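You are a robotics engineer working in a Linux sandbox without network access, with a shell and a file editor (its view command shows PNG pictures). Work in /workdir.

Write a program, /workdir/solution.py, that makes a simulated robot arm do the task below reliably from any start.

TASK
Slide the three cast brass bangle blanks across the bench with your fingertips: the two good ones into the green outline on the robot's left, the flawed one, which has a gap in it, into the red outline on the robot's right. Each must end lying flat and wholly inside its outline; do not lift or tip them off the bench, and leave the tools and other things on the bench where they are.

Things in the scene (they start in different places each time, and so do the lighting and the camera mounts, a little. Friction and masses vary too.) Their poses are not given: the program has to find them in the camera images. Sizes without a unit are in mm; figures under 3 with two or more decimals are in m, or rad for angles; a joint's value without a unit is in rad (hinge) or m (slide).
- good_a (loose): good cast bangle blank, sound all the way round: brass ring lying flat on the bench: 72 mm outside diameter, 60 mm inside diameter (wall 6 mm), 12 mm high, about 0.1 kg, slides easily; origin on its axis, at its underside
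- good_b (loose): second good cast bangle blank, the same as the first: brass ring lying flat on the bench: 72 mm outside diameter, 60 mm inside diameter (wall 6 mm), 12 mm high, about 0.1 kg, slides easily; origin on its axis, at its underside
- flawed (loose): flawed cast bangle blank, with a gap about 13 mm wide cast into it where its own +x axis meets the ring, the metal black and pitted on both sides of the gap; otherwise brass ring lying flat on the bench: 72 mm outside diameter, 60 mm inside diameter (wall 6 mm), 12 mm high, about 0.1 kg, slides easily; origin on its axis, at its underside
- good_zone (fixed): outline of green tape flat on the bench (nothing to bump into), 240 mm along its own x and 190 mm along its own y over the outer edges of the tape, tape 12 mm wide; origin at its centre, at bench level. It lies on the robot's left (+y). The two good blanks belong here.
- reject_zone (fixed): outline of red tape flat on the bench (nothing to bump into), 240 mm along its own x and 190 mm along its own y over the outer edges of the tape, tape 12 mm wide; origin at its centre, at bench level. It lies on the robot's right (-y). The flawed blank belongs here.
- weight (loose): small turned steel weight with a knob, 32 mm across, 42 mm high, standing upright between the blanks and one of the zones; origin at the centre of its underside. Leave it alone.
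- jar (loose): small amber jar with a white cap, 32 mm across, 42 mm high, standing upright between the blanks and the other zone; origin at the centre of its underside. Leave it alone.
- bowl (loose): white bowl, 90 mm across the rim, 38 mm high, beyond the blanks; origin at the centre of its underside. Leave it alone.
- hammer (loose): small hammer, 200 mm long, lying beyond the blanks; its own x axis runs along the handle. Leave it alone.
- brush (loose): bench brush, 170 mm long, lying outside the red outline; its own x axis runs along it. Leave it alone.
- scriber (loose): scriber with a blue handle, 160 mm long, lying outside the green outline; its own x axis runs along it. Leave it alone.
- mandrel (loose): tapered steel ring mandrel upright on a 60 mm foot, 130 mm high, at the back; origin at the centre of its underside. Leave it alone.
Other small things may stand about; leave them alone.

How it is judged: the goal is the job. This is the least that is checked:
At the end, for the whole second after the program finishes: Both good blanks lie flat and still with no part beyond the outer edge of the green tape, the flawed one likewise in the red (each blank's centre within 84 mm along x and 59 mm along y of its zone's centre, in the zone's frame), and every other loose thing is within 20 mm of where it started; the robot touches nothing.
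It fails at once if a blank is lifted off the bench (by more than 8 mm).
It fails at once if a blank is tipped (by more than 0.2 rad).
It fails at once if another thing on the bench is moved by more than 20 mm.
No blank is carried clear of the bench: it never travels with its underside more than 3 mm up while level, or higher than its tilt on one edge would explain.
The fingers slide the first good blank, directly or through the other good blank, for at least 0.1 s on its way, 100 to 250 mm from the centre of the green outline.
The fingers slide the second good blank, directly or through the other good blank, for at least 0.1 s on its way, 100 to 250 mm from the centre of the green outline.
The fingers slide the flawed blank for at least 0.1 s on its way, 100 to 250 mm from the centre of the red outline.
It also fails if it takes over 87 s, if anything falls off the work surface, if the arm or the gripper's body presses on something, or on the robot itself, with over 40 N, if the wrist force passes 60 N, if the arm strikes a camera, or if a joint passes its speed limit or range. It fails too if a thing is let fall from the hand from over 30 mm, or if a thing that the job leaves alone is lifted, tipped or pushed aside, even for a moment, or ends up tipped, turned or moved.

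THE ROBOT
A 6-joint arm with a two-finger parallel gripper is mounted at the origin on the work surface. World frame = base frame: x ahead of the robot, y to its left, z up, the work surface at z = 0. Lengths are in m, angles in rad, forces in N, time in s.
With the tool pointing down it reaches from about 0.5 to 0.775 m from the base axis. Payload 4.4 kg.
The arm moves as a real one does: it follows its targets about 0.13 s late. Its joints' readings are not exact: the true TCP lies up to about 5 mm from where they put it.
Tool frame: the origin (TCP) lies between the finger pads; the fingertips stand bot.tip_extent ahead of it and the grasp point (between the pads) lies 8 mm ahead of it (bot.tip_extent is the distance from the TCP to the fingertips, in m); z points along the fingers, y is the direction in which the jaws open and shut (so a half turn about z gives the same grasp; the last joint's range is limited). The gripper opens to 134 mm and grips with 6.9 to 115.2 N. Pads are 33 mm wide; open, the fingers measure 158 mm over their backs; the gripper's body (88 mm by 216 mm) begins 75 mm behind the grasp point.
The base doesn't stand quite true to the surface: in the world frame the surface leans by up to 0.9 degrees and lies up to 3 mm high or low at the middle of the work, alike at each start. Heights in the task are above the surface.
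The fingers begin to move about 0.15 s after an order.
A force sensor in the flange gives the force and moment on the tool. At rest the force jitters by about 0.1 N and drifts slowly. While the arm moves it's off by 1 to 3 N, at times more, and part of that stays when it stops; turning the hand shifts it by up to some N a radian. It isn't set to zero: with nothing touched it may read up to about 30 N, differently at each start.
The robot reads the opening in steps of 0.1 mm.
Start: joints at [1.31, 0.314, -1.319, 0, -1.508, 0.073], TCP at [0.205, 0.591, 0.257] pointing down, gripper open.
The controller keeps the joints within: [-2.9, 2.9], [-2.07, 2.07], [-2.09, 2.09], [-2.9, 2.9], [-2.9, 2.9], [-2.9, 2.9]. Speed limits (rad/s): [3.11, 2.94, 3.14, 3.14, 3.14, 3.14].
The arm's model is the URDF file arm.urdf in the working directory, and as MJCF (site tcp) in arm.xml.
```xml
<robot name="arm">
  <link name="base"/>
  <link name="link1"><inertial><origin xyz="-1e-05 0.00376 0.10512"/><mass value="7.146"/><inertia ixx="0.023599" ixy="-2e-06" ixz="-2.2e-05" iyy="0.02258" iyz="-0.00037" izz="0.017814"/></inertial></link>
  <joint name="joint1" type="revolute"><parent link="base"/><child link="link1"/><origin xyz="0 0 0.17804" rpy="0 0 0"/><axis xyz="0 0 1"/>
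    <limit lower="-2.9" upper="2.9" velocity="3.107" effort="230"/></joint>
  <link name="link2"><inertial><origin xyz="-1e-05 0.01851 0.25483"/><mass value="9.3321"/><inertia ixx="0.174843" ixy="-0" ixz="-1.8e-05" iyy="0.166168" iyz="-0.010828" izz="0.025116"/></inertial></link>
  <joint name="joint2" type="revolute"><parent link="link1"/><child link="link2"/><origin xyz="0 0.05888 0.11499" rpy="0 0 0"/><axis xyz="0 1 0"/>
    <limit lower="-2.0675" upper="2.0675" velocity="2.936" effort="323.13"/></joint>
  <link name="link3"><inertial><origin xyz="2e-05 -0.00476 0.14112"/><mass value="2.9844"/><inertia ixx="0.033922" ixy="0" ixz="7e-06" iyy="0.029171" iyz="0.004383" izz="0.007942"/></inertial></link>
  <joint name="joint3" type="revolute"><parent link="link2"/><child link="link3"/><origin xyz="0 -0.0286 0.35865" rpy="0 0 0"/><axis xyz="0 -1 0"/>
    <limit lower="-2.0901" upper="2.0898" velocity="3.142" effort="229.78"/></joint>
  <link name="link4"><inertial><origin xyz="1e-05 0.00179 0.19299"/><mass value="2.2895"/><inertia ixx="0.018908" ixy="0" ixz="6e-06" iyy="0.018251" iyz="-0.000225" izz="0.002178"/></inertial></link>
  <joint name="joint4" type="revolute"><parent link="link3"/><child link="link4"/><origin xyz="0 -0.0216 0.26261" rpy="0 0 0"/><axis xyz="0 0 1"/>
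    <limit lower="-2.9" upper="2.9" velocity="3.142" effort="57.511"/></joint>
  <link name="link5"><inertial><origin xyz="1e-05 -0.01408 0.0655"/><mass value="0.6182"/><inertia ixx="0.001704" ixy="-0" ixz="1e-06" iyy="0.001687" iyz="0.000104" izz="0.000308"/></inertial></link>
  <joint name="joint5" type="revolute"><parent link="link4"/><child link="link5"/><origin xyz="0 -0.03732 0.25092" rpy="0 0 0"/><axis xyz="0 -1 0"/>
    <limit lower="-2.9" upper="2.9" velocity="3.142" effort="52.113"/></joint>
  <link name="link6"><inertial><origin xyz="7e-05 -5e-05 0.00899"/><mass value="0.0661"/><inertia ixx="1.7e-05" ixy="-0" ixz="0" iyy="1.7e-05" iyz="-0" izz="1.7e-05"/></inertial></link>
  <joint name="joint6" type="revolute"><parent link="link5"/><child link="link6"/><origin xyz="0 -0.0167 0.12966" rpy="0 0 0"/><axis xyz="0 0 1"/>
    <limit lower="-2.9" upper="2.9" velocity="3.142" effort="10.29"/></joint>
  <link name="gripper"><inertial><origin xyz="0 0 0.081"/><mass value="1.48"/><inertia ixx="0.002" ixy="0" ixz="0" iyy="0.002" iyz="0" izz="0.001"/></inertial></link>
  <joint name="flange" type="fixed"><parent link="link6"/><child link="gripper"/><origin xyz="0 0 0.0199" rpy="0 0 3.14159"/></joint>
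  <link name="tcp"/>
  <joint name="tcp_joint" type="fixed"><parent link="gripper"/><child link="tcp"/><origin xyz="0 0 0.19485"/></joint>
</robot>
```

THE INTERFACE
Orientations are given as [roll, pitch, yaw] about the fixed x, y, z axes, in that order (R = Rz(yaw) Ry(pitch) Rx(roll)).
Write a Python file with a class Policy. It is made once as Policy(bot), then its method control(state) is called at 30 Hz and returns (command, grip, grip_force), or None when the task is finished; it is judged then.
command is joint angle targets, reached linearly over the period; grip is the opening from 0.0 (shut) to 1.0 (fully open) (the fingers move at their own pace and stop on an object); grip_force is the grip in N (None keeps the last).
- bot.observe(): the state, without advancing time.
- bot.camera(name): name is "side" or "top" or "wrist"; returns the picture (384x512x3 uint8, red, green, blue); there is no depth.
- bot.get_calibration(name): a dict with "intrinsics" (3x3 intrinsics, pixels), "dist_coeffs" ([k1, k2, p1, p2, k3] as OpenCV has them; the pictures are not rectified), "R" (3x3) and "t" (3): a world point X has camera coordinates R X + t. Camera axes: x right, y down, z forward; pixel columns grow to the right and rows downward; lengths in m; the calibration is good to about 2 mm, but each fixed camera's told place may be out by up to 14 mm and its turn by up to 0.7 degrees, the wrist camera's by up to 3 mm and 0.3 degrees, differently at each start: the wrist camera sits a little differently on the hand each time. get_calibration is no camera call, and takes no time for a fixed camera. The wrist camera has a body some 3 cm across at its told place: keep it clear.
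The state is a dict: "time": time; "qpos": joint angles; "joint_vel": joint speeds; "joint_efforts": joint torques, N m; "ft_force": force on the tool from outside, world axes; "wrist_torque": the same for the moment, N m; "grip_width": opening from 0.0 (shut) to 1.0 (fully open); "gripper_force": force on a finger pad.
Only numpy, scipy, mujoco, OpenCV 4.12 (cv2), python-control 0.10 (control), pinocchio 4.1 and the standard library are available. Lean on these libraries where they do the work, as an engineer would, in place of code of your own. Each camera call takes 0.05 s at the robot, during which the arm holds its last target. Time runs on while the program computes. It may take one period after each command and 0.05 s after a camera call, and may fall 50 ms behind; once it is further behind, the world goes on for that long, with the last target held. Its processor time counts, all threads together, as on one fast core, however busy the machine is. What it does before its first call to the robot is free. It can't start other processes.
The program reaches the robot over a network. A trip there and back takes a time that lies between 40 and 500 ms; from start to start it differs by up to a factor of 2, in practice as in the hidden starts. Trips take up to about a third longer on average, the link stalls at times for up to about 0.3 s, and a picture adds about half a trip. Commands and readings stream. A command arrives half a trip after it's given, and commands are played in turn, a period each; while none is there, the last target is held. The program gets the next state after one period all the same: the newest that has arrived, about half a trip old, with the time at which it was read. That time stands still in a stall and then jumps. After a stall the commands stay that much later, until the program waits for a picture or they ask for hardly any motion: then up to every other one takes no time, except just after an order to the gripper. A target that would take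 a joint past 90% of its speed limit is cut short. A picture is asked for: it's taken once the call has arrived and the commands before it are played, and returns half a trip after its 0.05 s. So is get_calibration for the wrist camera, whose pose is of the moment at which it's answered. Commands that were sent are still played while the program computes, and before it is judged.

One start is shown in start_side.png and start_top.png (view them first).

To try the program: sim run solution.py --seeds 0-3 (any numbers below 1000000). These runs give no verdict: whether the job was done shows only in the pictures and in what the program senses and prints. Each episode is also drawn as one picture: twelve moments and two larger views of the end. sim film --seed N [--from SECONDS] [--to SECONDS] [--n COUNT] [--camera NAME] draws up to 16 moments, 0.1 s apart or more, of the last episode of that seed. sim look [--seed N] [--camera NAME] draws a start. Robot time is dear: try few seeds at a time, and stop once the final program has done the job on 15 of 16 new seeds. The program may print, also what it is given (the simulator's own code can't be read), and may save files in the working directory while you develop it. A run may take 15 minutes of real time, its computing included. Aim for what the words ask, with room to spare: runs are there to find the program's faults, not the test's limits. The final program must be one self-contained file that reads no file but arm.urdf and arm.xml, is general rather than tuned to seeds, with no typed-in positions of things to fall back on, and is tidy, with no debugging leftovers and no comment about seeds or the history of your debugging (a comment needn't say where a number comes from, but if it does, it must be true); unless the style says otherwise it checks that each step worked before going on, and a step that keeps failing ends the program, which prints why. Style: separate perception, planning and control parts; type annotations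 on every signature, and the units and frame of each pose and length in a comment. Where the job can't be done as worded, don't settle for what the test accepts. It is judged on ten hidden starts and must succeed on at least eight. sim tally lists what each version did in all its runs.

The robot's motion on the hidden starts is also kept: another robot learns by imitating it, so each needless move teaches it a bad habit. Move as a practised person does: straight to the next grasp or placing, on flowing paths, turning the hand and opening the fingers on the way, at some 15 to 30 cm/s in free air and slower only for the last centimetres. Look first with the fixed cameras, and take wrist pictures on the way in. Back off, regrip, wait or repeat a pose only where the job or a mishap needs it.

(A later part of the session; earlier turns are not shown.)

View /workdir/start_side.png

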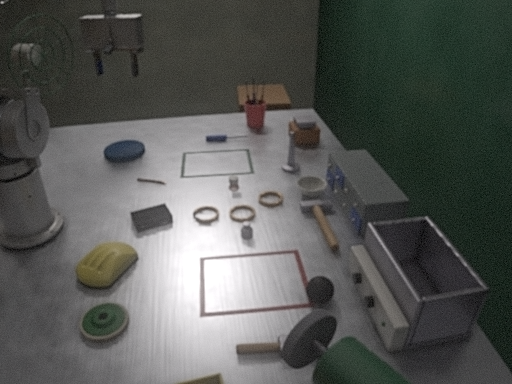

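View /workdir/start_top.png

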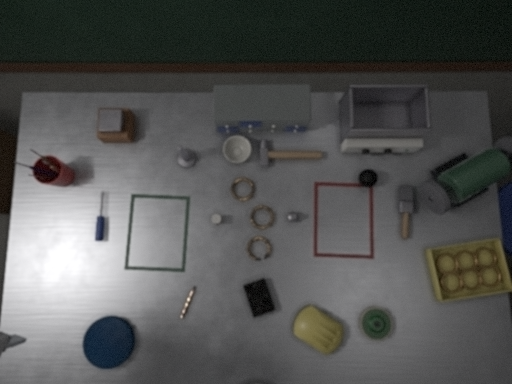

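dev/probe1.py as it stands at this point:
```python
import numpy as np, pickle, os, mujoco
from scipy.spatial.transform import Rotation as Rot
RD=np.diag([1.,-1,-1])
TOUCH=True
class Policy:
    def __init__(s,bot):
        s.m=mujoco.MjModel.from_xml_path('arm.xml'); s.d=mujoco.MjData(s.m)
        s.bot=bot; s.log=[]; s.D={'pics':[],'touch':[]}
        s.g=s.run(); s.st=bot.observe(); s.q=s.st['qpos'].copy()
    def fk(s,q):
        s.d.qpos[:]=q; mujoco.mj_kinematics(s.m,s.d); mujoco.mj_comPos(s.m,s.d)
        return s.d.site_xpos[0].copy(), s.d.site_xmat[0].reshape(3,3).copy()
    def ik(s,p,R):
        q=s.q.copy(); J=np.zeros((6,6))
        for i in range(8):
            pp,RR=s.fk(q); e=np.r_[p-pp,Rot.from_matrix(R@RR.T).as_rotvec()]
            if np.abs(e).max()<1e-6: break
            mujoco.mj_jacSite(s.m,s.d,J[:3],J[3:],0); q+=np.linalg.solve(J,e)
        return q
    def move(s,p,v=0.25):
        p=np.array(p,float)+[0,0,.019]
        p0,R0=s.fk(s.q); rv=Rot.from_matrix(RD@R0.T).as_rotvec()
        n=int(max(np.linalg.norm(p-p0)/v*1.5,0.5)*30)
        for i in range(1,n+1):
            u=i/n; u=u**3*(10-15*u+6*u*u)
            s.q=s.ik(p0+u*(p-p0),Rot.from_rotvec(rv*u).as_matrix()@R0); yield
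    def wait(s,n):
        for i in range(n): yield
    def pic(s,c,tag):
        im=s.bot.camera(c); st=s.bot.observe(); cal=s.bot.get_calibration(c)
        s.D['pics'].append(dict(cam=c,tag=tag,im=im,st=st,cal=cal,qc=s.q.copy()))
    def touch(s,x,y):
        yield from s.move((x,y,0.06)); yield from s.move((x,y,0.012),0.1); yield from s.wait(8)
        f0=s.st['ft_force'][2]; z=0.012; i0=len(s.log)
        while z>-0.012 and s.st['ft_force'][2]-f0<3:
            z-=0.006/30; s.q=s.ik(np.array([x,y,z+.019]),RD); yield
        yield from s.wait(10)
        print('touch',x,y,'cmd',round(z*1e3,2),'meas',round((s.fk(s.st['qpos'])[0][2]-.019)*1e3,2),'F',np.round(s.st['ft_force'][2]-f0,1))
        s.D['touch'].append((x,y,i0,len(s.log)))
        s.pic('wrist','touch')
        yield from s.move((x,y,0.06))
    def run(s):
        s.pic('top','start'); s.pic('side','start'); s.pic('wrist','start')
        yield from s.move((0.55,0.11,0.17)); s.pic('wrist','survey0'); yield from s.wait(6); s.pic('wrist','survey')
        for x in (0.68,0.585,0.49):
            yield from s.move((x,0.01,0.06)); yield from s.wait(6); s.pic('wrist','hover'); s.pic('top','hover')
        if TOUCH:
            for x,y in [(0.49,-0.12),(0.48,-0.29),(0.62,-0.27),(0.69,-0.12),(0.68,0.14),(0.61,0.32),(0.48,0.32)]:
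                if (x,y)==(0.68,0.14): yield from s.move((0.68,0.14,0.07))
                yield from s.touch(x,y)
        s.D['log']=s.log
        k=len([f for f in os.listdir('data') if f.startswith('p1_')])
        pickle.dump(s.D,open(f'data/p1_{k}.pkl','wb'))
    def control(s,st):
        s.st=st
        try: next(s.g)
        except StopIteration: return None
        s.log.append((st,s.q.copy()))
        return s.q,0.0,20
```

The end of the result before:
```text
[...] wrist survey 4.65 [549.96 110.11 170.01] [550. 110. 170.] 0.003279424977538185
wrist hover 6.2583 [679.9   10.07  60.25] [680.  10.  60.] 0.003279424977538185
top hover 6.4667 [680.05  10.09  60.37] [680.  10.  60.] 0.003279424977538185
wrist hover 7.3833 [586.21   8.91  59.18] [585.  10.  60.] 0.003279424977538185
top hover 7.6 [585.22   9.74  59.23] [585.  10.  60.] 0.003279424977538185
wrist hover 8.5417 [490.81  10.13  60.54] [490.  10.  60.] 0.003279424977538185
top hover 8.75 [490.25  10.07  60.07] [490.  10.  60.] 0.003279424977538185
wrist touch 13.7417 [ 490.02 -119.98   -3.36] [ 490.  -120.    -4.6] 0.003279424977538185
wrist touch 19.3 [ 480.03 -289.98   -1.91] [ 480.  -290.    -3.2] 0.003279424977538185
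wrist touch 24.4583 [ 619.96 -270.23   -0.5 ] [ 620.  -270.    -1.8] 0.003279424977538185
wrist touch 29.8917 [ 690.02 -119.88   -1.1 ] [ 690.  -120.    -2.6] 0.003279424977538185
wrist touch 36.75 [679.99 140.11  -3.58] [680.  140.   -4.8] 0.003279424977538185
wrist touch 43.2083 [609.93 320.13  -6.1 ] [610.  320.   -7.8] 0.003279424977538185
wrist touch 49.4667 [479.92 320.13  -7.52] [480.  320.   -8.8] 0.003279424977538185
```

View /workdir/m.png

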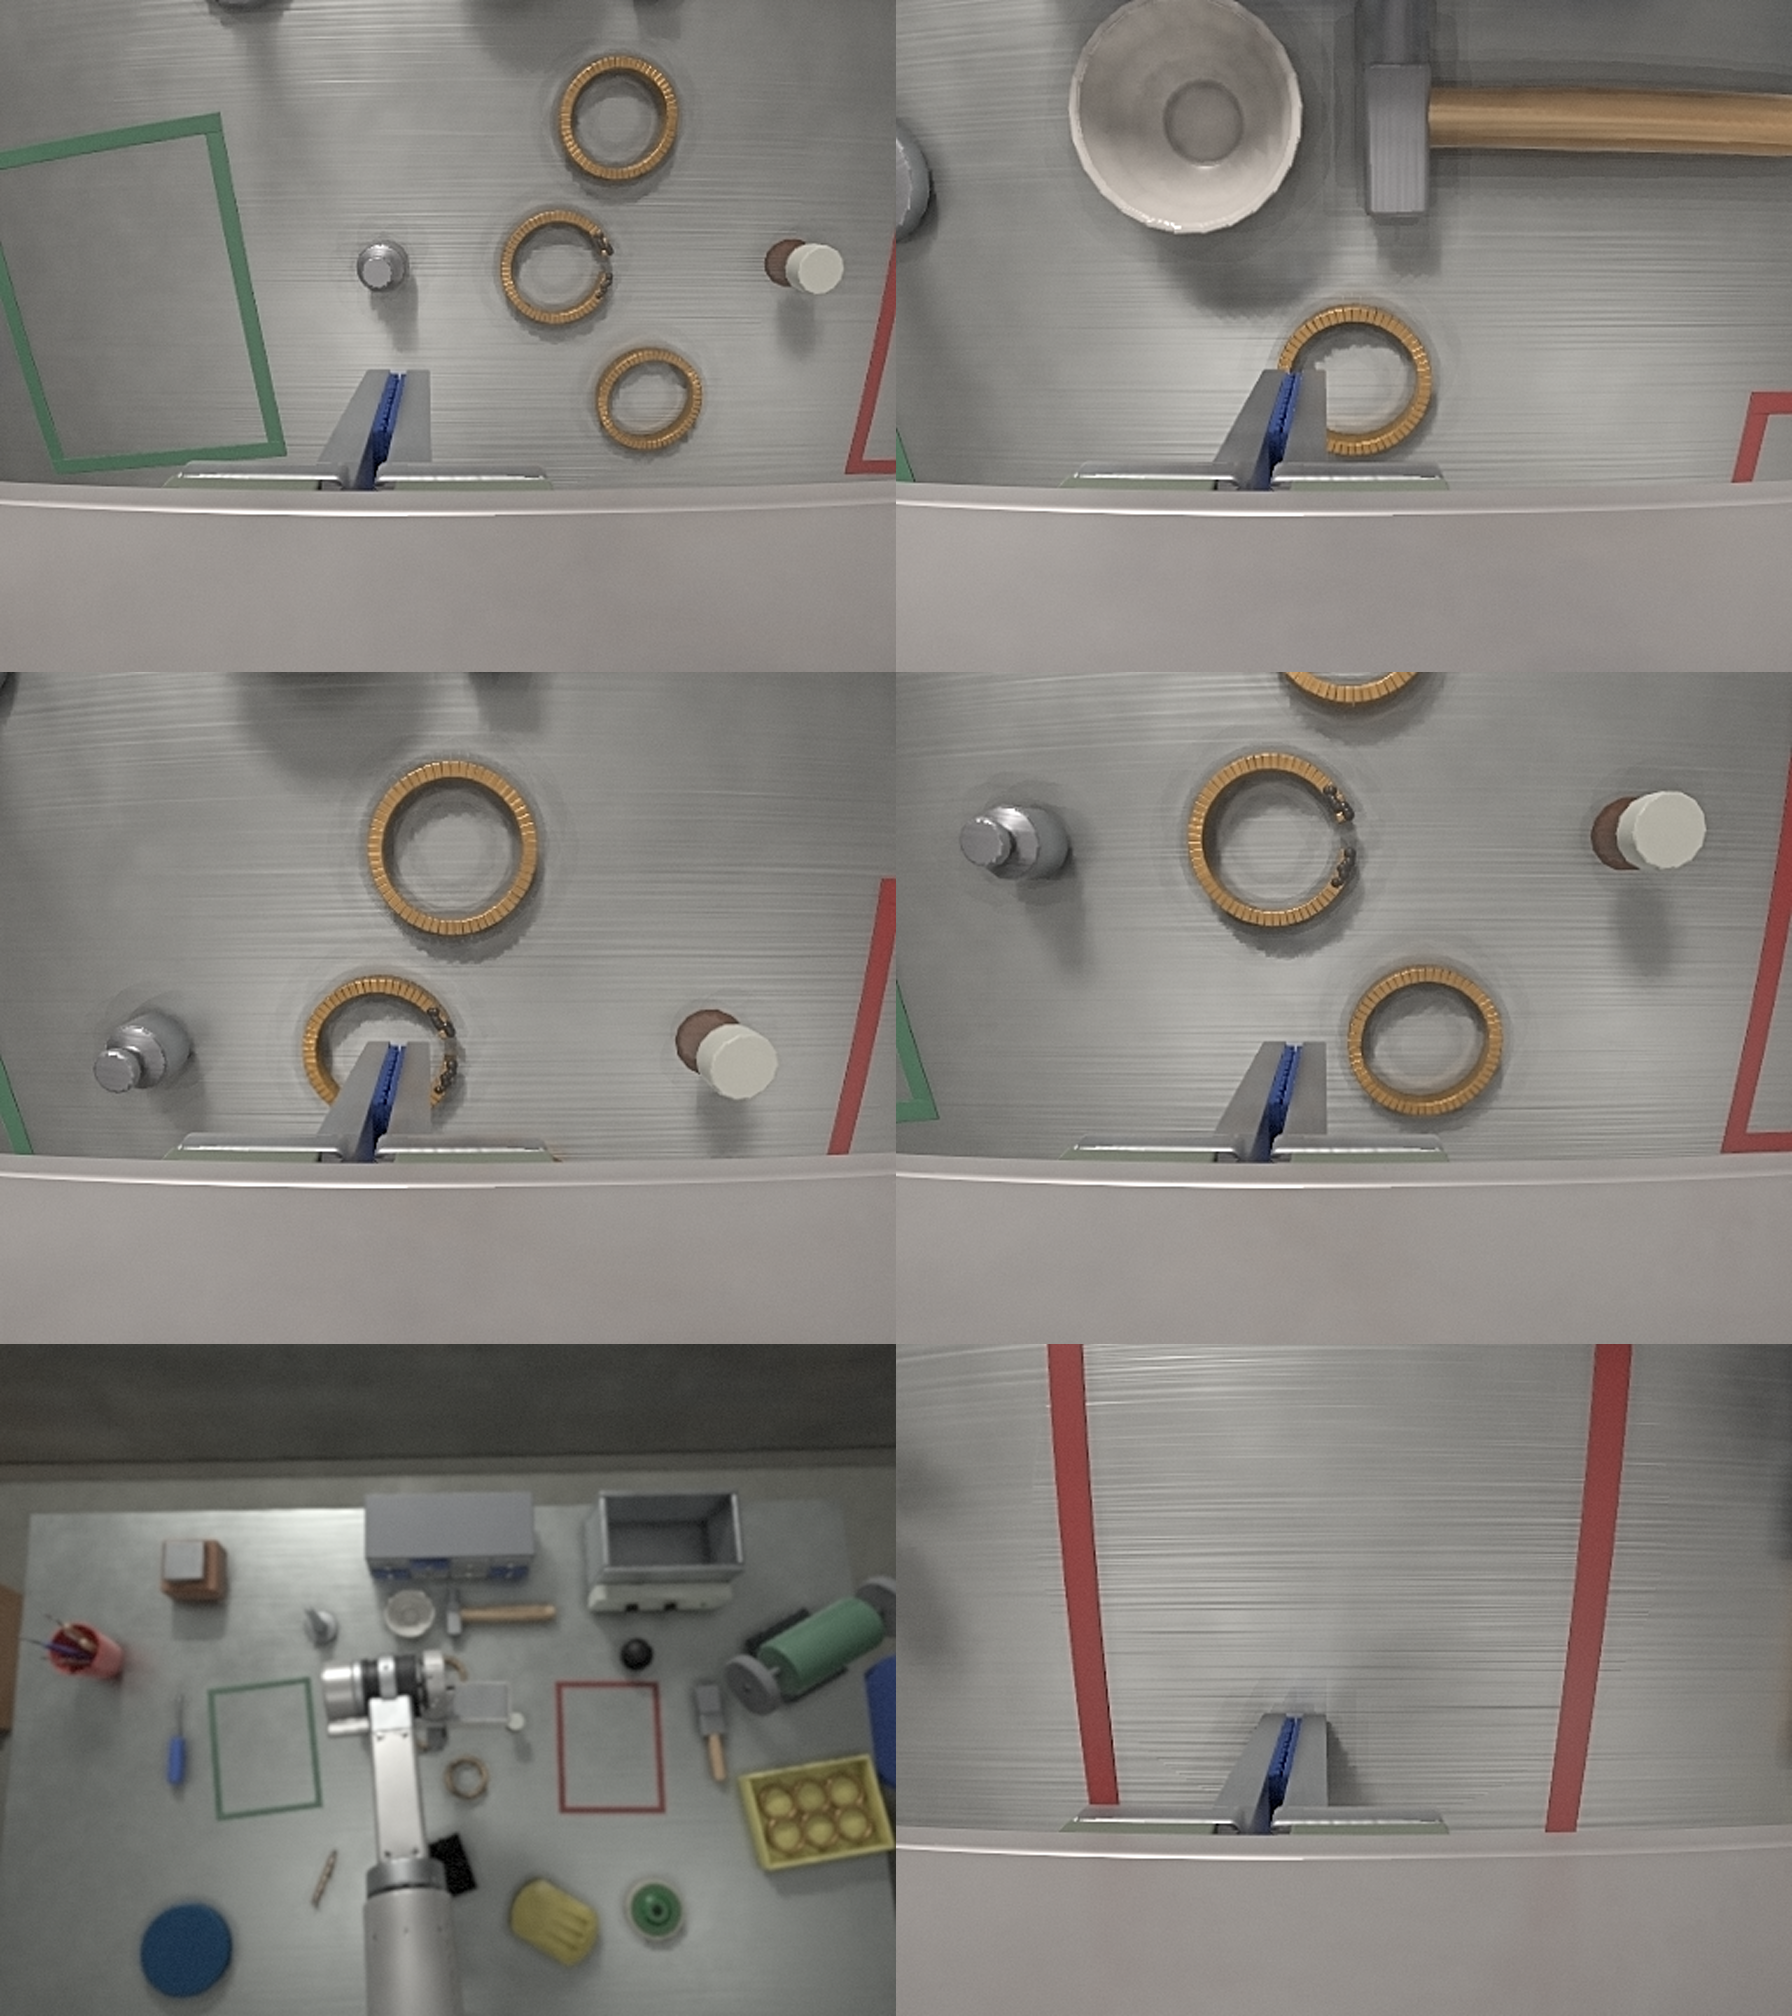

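```bash
cd /workdir; sed -e 's/for x,y in \[(0.49,-0.12).*\]:/for x,y in [(0.49,-0.12),(0.56,-0.30),(0.56,0.31)]:/' -e 's/(0.68,0.585,0.49)/(0.64,0.47)/' -e 's/z-=0.006/z-=0.008/; s/y,0.012),0.1/y,0.007),0.1/; s/z=0.012;/z=0.007;/; s/z>-0.012/z>-0.016/; s/y,0.06)/y,0.07)/g' dev/probe1.py > dev/probe2.py; sim run dev/probe2.py --seeds 2-4
cat > dev/c.py <<'E'
import pickle,numpy as np,cv2,mujoco
np.set_printoptions(precision=2,suppress=True,linewidth=200)
m=mujoco.MjModel.from_xml_path('arm.xml');D=mujoco.MjData(m)
def fk(q):
    D.qpos[:]=q;mujoco.mj_kinematics(m,D);return D.site_xpos[0].copy()-[0,0,.019]
d=pickle.load(open('data/p1_1.pkl','rb'))
x,y,i0,i1=d['touch'][1]
for st,q in d['log'][i1:i1+170:2]: print(round(st['time'],3),fk(q)*1e3,fk(st['qpos'])*1e3,st['ft_force'])
E
python dev/c.py; python -c "import matplotlib"
```

```text
seed 2: ran (26.42 s)
  peaks (forces smoothed over 0.04 s; joint_speed as a share of its limit): {'wrist_N': 29.36, 'joint_speed': 0.3}
  printed:
    touch 0.49 -0.12 cmd -5.0 meas -3.4 F 28.6
    touch 0.56 -0.3 cmd -2.6 meas -0.93 F 14.2
    touch 0.56 0.31 cmd -8.2 meas -6.55 F 14.2
seed 3: ran (26.35 s)
  peaks (forces smoothed over 0.04 s; joint_speed as a share of its limit): {'wrist_N': 35.98, 'joint_speed': 0.3}
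  printed:
    touch 0.49 -0.12 cmd -5.53 meas -3.43 F 34.3
    touch 0.56 -0.3 cmd -2.6 meas -0.93 F 14.1
    touch 0.56 0.31 cmd -8.47 meas -6.6 F 20.9
seed 4: ran (26.46 s)
  peaks (forces smoothed over 0.04 s; joint_speed as a share of its limit): {'wrist_N': 29.37, 'joint_speed': 0.3}
  printed:
    touch 0.49 -0.12 cmd -5.0 meas -3.4 F 28.5
    touch 0.56 -0.3 cmd -2.87 meas -0.95 F 19.5
    touch 0.56 0.31 cmd -8.2 meas -6.55 F 13.6
seed 2 drawn, picture: /workdir/pics/film_6_2.png
seed 3 drawn, picture: /workdir/pics/film_6_3.png
seed 4 drawn, picture: /workdir/pics/film_6_4.png
3 run
16.392 [ 560.   -300.     -2.41] [ 559.99 -300.06   -0.93] [ 1.71  0.42 14.73]
16.708 [ 560.  -300.     1.6] [ 559.98 -300.06   -0.93] [ 1.72  0.42 14.65]
16.775 [ 560.   -300.     12.64] [ 559.97 -300.09   -0.93] [ 1.88  0.49 14.55]
16.842 [ 560.   -300.     29.18] [ 559.97 -300.07   -0.93] [ 1.83  0.58 14.59]
16.908 [ 560.   -300.     46.95] [ 559.77 -299.97   -0.76] [ 7.4  -2.45 -0.59]
16.975 [ 560.   -300.     61.15] [ 556.51 -298.52    2.82] [ 5.9  -1.74 -2.57]
17.042 [ 560.  -300.    68.6] [ 554.66 -297.68   13.83] [ 5.61 -1.43 -1.06]
17.1 [ 560. -300.   70.] [ 555.5  -298.07   27.86] [ 6.38 -1.03  0.41]
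17.167 [ 560.   -299.96   70.  ] [ 557.02 -298.75   43.92] [ 7.   -1.38 -0.8 ]
17.242 [ 560.   -299.71   70.  ] [ 558.28 -299.31   57.14] [ 6.02 -3.33  0.28]
17.308 [ 560.   -299.06   70.  ] [ 558.95 -299.61   63.56] [ 6.63 -2.62  0.49]
17.375 [ 560.   -297.85   70.  ] [ 559.02 -299.65   66.12] [ 6.52 -2.78  0.41]
17.442 [ 560.   -295.91   70.  ] [ 558.78 -299.53   66.88] [ 5.83 -2.29 -0.03]
17.508 [ 560.   -293.15   70.  ] [ 558.67 -299.45   67.36] [ 5.98 -2.87 -0.8 ]
17.575 [ 560.   -289.44   70.  ] [ 559.21 -299.02   68.32] [ 5.66 -2.42 -0.37]
17.642 [ 560.   -284.71   70.  ] [ 560.4  -297.85   69.89] [ 6.14 -2.88 -0.26]
17.708 [ 560.   -278.88   70.  ] [ 561.33 -295.59   71.31] [ 7.45 -2.72  1.05]
17.775 [ 560.   -271.93   70.  ] [ 560.87 -291.79   71.36] [ 7.18 -2.57  0.24]
17.842 [ 560.  -263.8   70. ] [ 559.96 -286.85   70.89] [ 4.93 -1.98  0.07]
17.908 [ 560.  -254.5   70. ] [ 559.82 -281.26   70.5 ] [ 5.16 -3.04 -0.51]
17.975 [ 560.   -244.01   70.  ] [ 559.85 -274.69   70.29] [ 6.62 -3.02  0.08]
18.042 [ 560.   -232.35   70.  ] [ 559.92 -267.01   70.2 ] [ 5.94 -4.01  0.56]
18.108 [ 560.   -219.55   70.  ] [ 559.98 -258.18   70.16] [ 5.47 -4.17 -0.67]
18.175 [ 560.   -205.64   70.  ] [ 560.02 -248.21   70.15] [ 7.62 -4.89  0.23]
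18.242 [ 560.   -190.68   70.  ] [ 560.07 -237.05   70.13] [ 7.95 -2.87 -0.16]
18.308 [ 560.   -174.73   70.  ] [ 560.13 -224.77   70.15] [ 6.63 -1.92  1.61]
18.375 [ 560.   -157.85   70.  ] [ 560.16 -211.38   70.16] [ 5.06 -2.48  0.73]
18.442 [ 560.   -140.12   70.  ] [ 560.19 -196.97   70.21] [ 5.8  -1.55  0.89]
18.508 [ 560.   -121.64   70.  ] [ 560.22 -181.56   70.26] [ 8.14 -3.05  1.68]
18.575 [ 560.   -102.48   70.  ] [ 560.25 -165.2    70.32] [ 7.02 -2.3  -0.09]
18.642 [560.   -82.76  70.  ] [ 560.28 -148.63   70.41] [ 6.01 -2.83  0.67]
18.708 [560.   -62.56  70.  ] [ 560.3  -131.53   70.46] [ 6.01 -2.53 -1.7 ]
18.775 [560. -42.  70.] [ 560.31 -113.31   70.48] [ 5.92 -3.62 -0.4 ]
18.833 [560.  -21.2  70. ] [560.29 -96.6   70.49] [ 6.02 -4.24  0.83]
18.908 [560.    -0.25  70.  ] [560.32 -74.36  70.56] [ 7.65 -2.07  0.25]
18.975 [560.    20.73  70.  ] [560.35 -54.1   70.66] [ 6.56 -2.52  1.55]
19.042 [560.    41.63  70.  ] [560.35 -33.46  70.7 ] [ 6.38 -2.07 -0.3 ]
19.108 [560.    62.32  70.  ] [560.34 -12.66  70.76] [ 5.87 -2.74 -0.  ]
19.175 [560.    82.71  70.  ] [560.26   8.25  70.78] [ 5.92 -3.87  0.56]
19.242 [560.   102.68  70.  ] [559.58  29.05  70.8 ] [ 7.18 -3.68  0.92]
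19.308 [560.   122.14  70.  ] [558.51  49.64  70.95] [ 6.58 -3.88 -1.22]
19.375 [560.   140.97  70.  ] [558.62  70.15  71.57] [ 5.88 -4.19  0.7 ]
19.442 [560.   159.09  70.  ] [559.24  90.47  72.02] [ 4.76 -3.33  0.65]
19.508 [560.  176.4  70. ] [559.69 110.32  72.14] [ 7.92 -4.05 -0.89]
19.575 [560.   192.82  70.  ] [559.58 129.49  72.14] [ 7.16 -2.03  1.36]
19.642 [560.   208.29  70.  ] [559.49 148.02  72.13] [ 7.03 -2.06  1.03]
19.7 [560.   222.73  70.  ] [559.41 163.63  72.13] [ 7.97 -2.26  0.31]
19.775 [560.   236.09  70.  ] [559.33 182.75  72.13] [ 6.78 -4.81  1.63]
19.842 [560.   248.32  70.  ] [559.25 198.81  72.12] [ 7.72 -3.64  0.34]
19.908 [560.  259.4  70. ] [559.19 213.9   72.15] [ 4.92 -2.45  0.52]
19.975 [560.  269.3  70. ] [559.12 227.94  72.14] [ 4.65 -3.    1.65]
20.042 [560.   278.01  70.  ] [559.05 240.83  72.15] [ 5.4  -2.56  0.11]
20.1 [560.   285.55  70.  ] [559.29 251.22  72.07] [ 6.3  -3.39 -0.97]
20.175 [560.   291.93  70.  ] [559.63 263.17  71.52] [ 6.19 -2.94 -1.35]
20.242 [560.  297.2  70. ] [559.74 272.43  70.86] [ 6.29 -2.82 -0.23]
20.308 [560.   301.41  70.  ] [559.78 280.52  70.31] [ 4.88 -1.79 -0.66]
20.375 [560.   304.64  70.  ] [559.84 287.49  70.  ] [ 5.89 -2.78 -0.06]
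20.442 [560.   306.98  70.  ] [559.87 293.39  69.84] [ 5.95 -2.83  0.01]
20.508 [560.   308.54  70.  ] [559.91 298.23  69.8 ] [ 5.56 -2.69  1.39]
20.575 [560.   309.45  70.  ] [559.95 302.06  69.8 ] [ 6.35 -3.02  0.18]
20.642 [560.   309.88  70.  ] [559.99 304.96  69.85] [ 6.14 -2.52 -0.03]
20.7 [560. 310.  70.] [560.   306.81  69.88] [ 5.39 -3.15  0.15]
20.775 [560.   310.    69.97] [560.01 308.39  69.93] [ 5.78 -3.05 -0.01]
20.842 [560.   310.    69.34] [560.03 309.17  69.97] [ 6.34 -2.95  0.19]
20.908 [560.  310.   67.3] [560.04 309.54  70.  ] [ 6.42 -2.84  0.04]
20.975 [560.   310.    63.48] [560.05 309.7   69.99] [ 6.43 -2.64  0.23]
21.033 [560.   310.    57.87] [559.97 309.7   69.78] [ 6.47 -2.58  0.47]
21.1 [560.   310.    50.77] [559.75 309.61  69.02] [ 5.81 -2.82  0.91]
21.175 [560.  310.   42.7] [560.79 310.34  67.05] [ 6.69 -2.62  0.86]
21.233 [560.  310.   34.3] [562.02 311.2   64.12] [ 6.85 -1.57  1.54]
21.308 [560.   310.    26.23] [561.97 311.22  57.04] [ 6.35 -2.16  0.34]
21.375 [560.   310.    19.13] [561.28 310.8   48.75] [ 5.28 -2.49  1.06]
21.442 [560.   310.    13.52] [560.67 310.43  39.91] [ 5.37 -1.1   0.72]
21.508 [560.  310.    9.7] [560.25 310.16  31.3 ] [ 6.24 -1.42  1.34]
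21.575 [560.   310.     7.66] [559.97 309.98  23.5 ] [ 5.52 -1.86  0.54]
21.633 [560.   310.     7.03] [559.77 309.86  17.69] [ 6.01 -2.41  0.3 ]
21.708 [560. 310.   7.] [559.65 309.78  12.13] [ 6.62 -2.13  0.76]
21.767 [560. 310.   7.] [559.64 309.77   9.37] [ 6.55 -2.29  0.44]
21.842 [560. 310.   7.] [559.75 309.84   7.66] [ 6.14 -2.44  0.47]
21.908 [560. 310.   7.] [559.93 309.98   7.31] [ 6.42 -2.14  0.38]
21.975 [560.   310.     6.73] [560.07 310.09   7.28] [ 6.25 -2.34  0.74]
22.033 [560.  310.    6.2] [560.12 310.11   7.26] [ 6.18 -2.26  0.65]
22.1 [560.   310.     5.67] [560.11 310.11   7.22] [ 6.14 -2.42  0.67]
22.175 [560.   310.     5.13] [560.15 310.14   7.15] [ 6.27 -2.49  0.71]
22.233 [560.  310.    4.6] [560.23 310.17   7.02] [ 6.2  -2.47  1.01]
```

```bash
cd /workdir; mkdir -p data/top; for s in $(seq 10 49); do f=$(sim look --seed $s --camera top | awk '{print $2}'); mv $f data/top/$s.png; done
python -c "
import cv2,numpy as np
ims=[cv2.resize(cv2.imread(f'data/top/{s}.png')[120:310,100:420],None,fx=1.5,fy=1.5,interpolation=cv2.INTER_CUBIC) for s in range(10,38)]
cv2.imwrite('m.png',np.vstack([np.hstack(ims[i:i+4]) for i in range(0,28,4)]))"
```

View /workdir/m.png

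```bash
cd /workdir; python -c "
import cv2,numpy as np,pickle
ims=[]
for k in range(1,4):
    P=pickle.load(open(f'data/p1_{k}.pkl','rb'))['pics']; ims+= [cv2.resize(P[i]['im'][:280,:,::-1],None,fx=1.8,fy=1.8,interpolation=cv2.INTER_CUBIC) for i in (4,7)]
cv2.imwrite('m2.png',np.vstack([np.hstack(ims[i:i+2]) for i in range(0,6,2)]))"
```

View /workdir/m2.png

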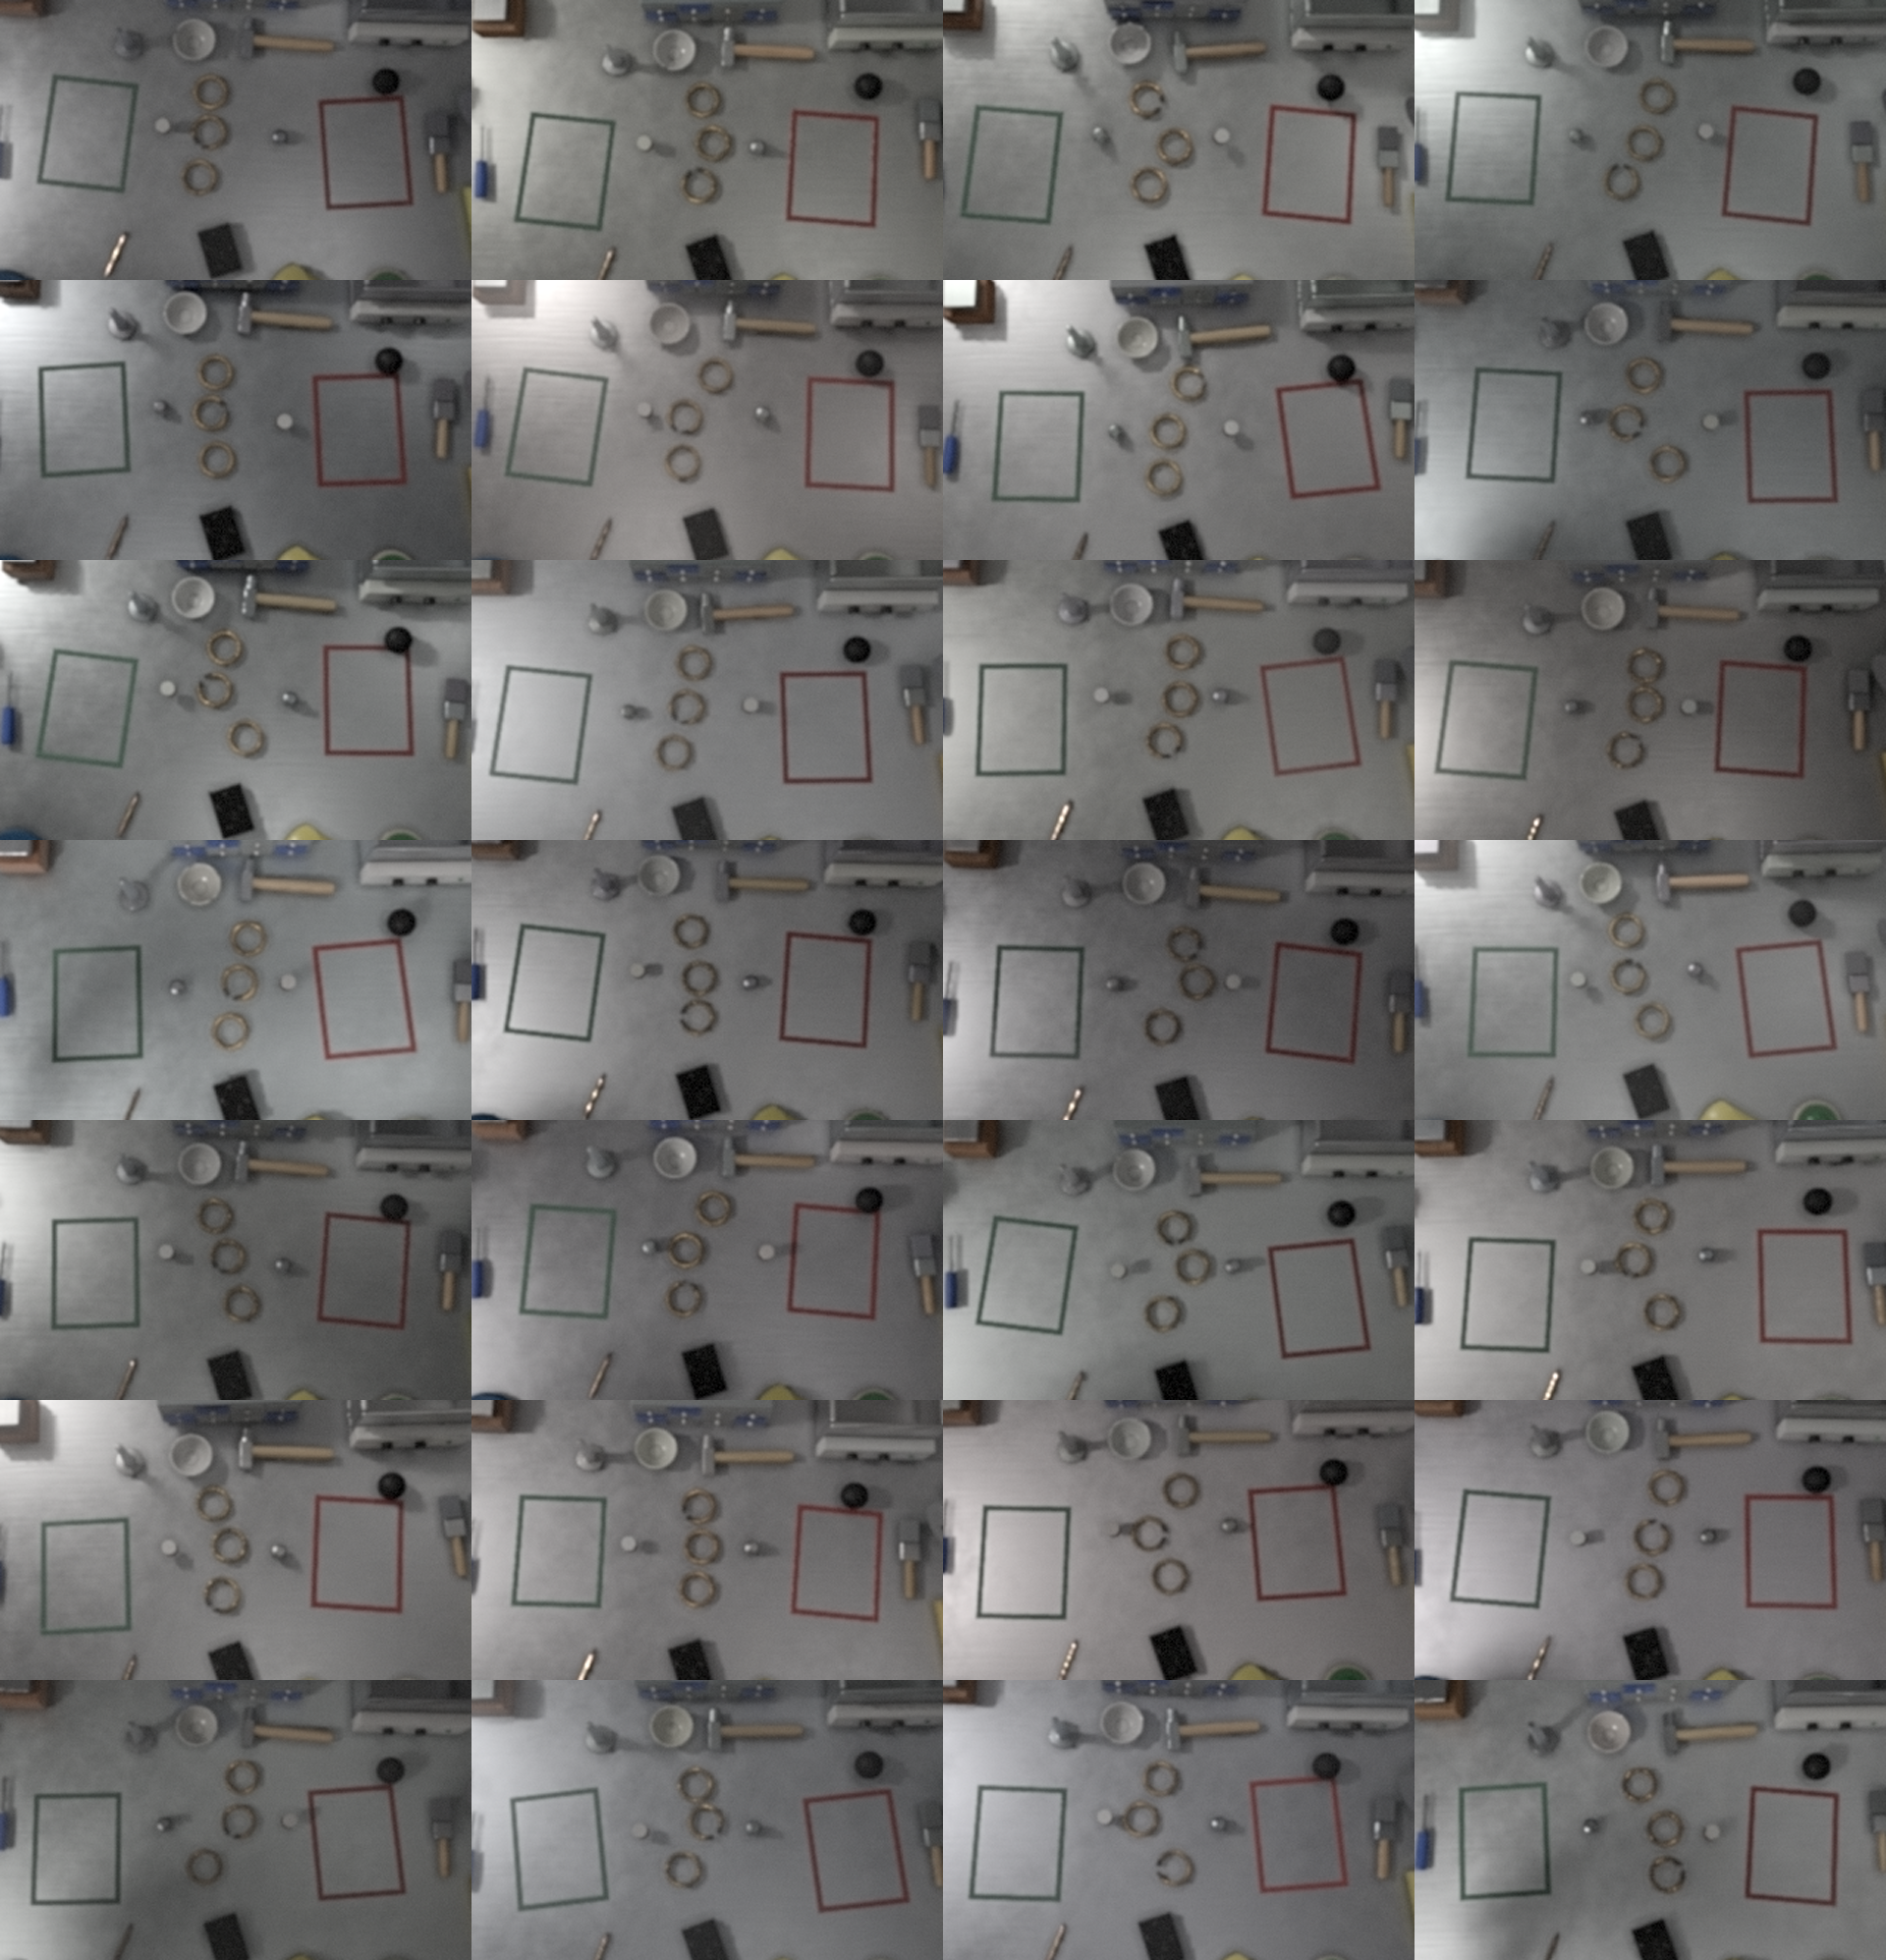

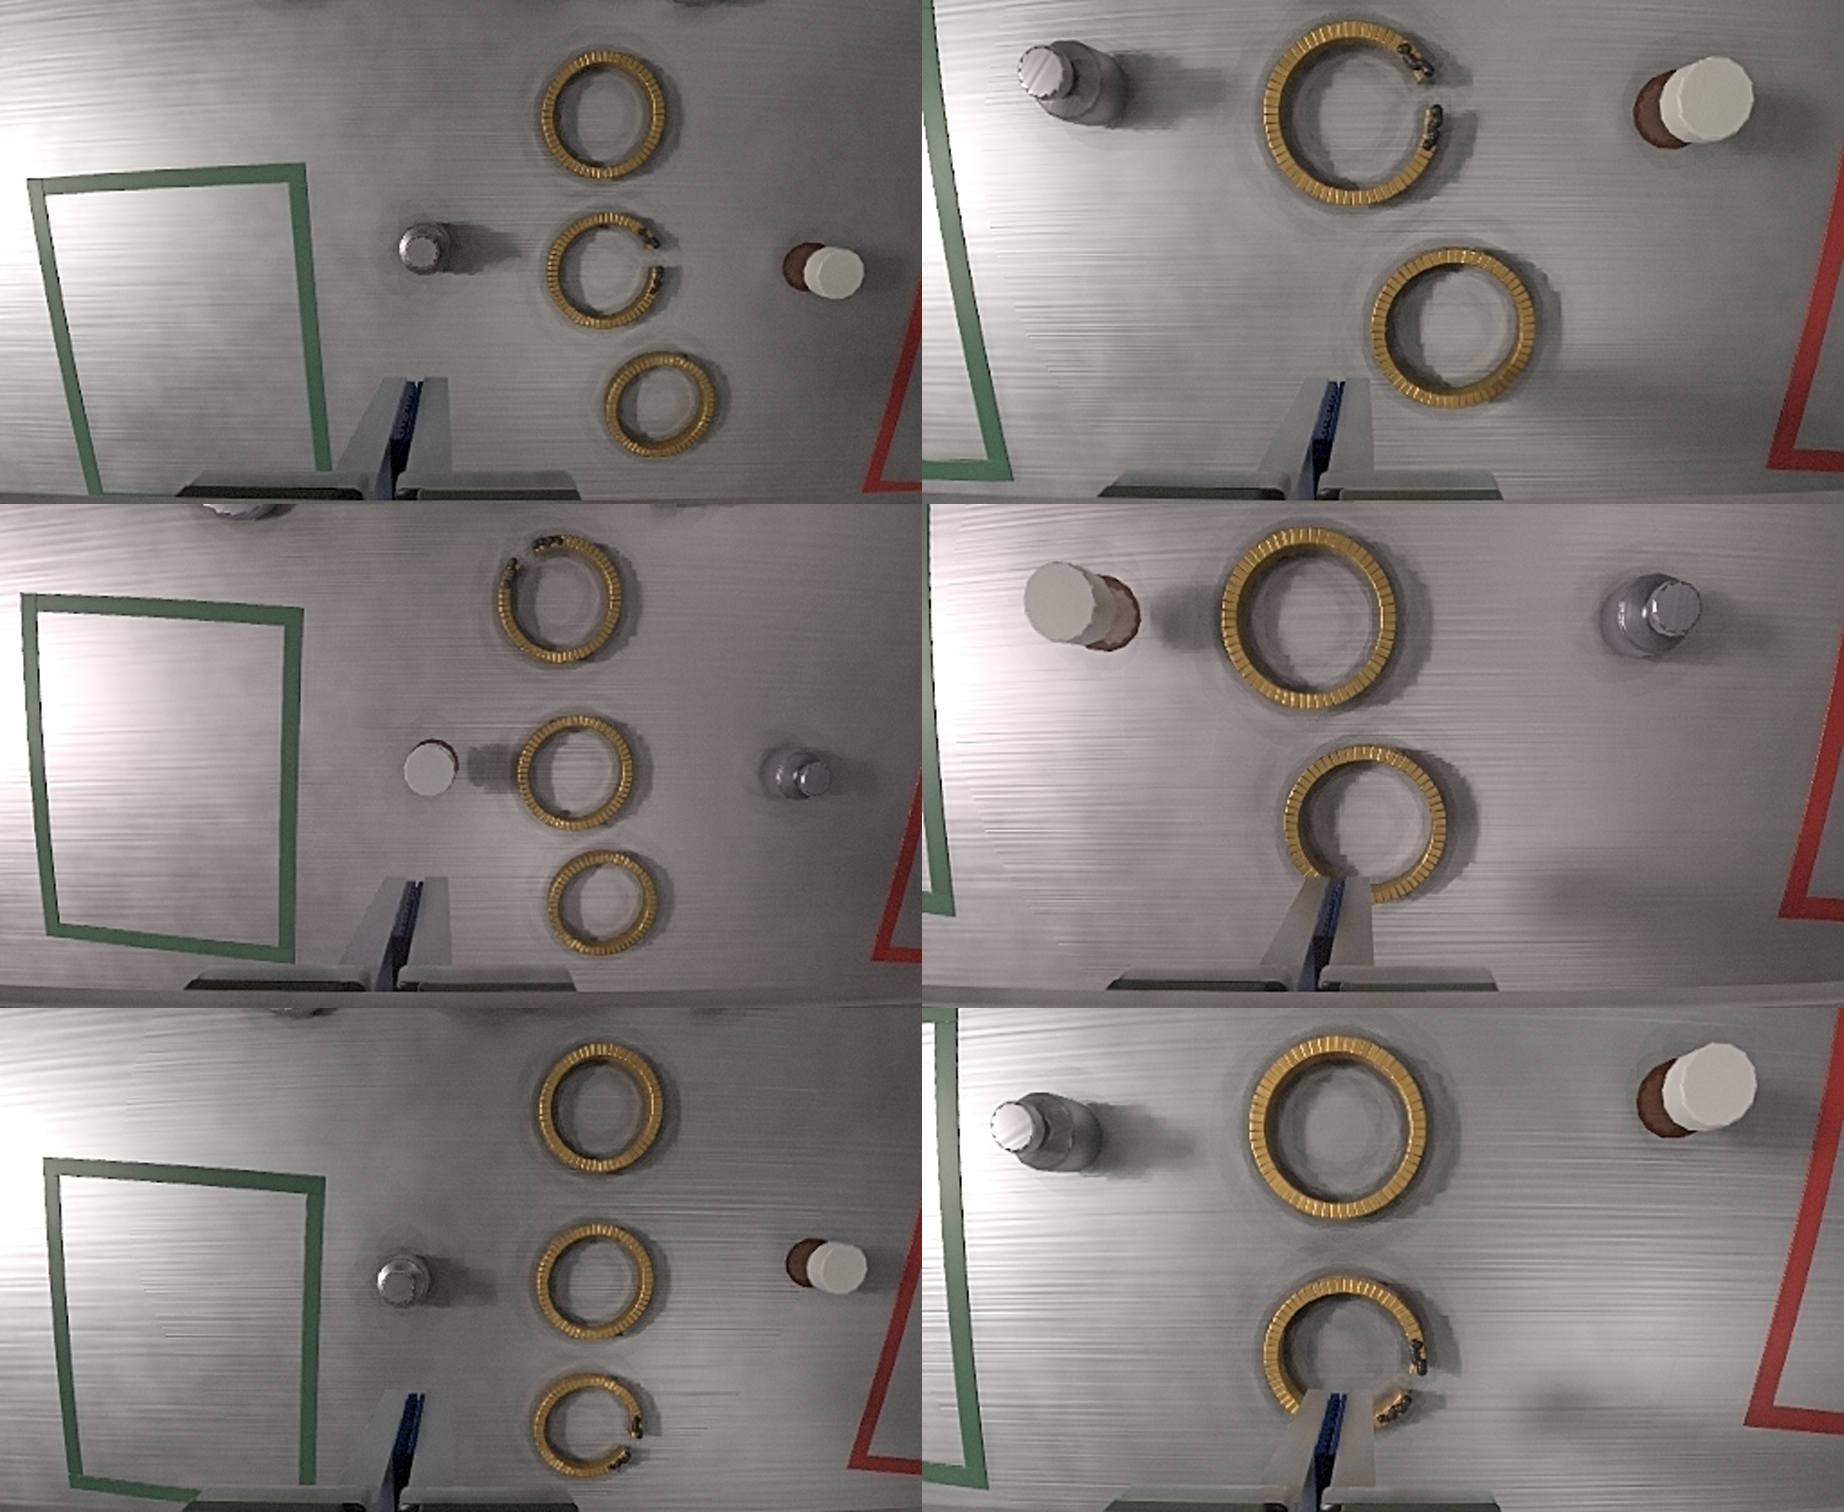

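```bash
cd /workdir; cat > dev/d.py <<'E'
import numpy as np,mujoco,pickle,cv2
T=np.array([[.49,-.12,-3.35],[.48,-.29,-1.91],[.62,-.27,-.5],[.69,-.12,-1.11],[.68,.14,-3.57],[.61,.32,-6.1],[.48,.32,-7.53],[.56,-.3,-.93],[.56,.31,-6.55]])
A=np.c_[np.ones(len(T)),T[:,:2]];c=np.linalg.lstsq(A,T[:,2],rcond=None)[0];print(c,np.round(A@c-T[:,2],2))
import sys; sys.path.insert(0,'dev'); import probe1
class B:
    def observe(s): return {'qpos':np.array([0,.5,-1.5,0,-1.1,0])}
p=probe1.Policy(B())
for x in (.5,.48,.47,.46,.455):
    p.q=p.ik(np.array([x,0,.021]),probe1.RD); print(x,p.q.round(3))
for x,z in ((.6,.02),(.7,.02),(.75,.02),(.77,.02),(.72,.1),(.7,.23)):
    p.q=p.ik(np.array([x,0,z]),probe1.RD); print(x,z,p.q.round(3))
ims=[]
for k in range(4):
    P=pickle.load(open(f'data/p1_{k}.pkl','rb'))['pics']
    for i in (4,5,-1):
        ims.append(cv2.resize(P[i]['im'][195:275,180:270,::-1],None,fx=5,fy=5,interpolation=cv2.INTER_NEAREST))
cal=P[4]['cal'];pp,R=p.fk(P[4]['st']['qpos'])
X=pp+R@np.array([.0165,0,.019]);print(cv2.projectPoints(X[None],cv2.Rodrigues(cal['R'])[0],cal['t'],cal['intrinsics'],cal['dist_coeffs'])[0])
cv2.imwrite('m.png',np.hstack([np.vstack(ims[i:i+3]) for i in range(0,12,3)]))
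E
python dev/d.py
```

View /workdir/m.png

```text
[-10.03151538  11.34261494  -9.23192154] [-0.02  0.   -0.01  0.01 -0.04  0.03 -0.01  0.02  0.01]
0.5 [ 0.091  0.189 -1.958 -0.    -0.994  0.091]
0.48 [ 0.095  0.138 -2.016  0.    -0.987  0.095]
0.47 [ 0.097  0.112 -2.045 -0.    -0.985  0.097]
0.46 [ 0.099  0.085 -2.074 -0.    -0.983  0.099]
0.455 [ 0.1    0.072 -2.088  0.    -0.982  0.1  ]
0.6 0.02 [ 0.076  0.437 -1.65   0.    -1.054  0.076]
0.7 0.02 [ 0.065  0.689 -1.294  0.    -1.159  0.065]
0.75 0.02 [ 0.06   0.829 -1.081 -0.    -1.231  0.06 ]
0.77 0.02 [ 0.059  0.891 -0.985 -0.    -1.266  0.059]
0.72 0.1 [ 0.063  0.667 -1.161  0.    -1.314  0.063]
0.7 0.23 [ 0.065  0.544 -1.076  0.    -1.521  0.065]
[[[229.48861024 207.80261902]]]
```

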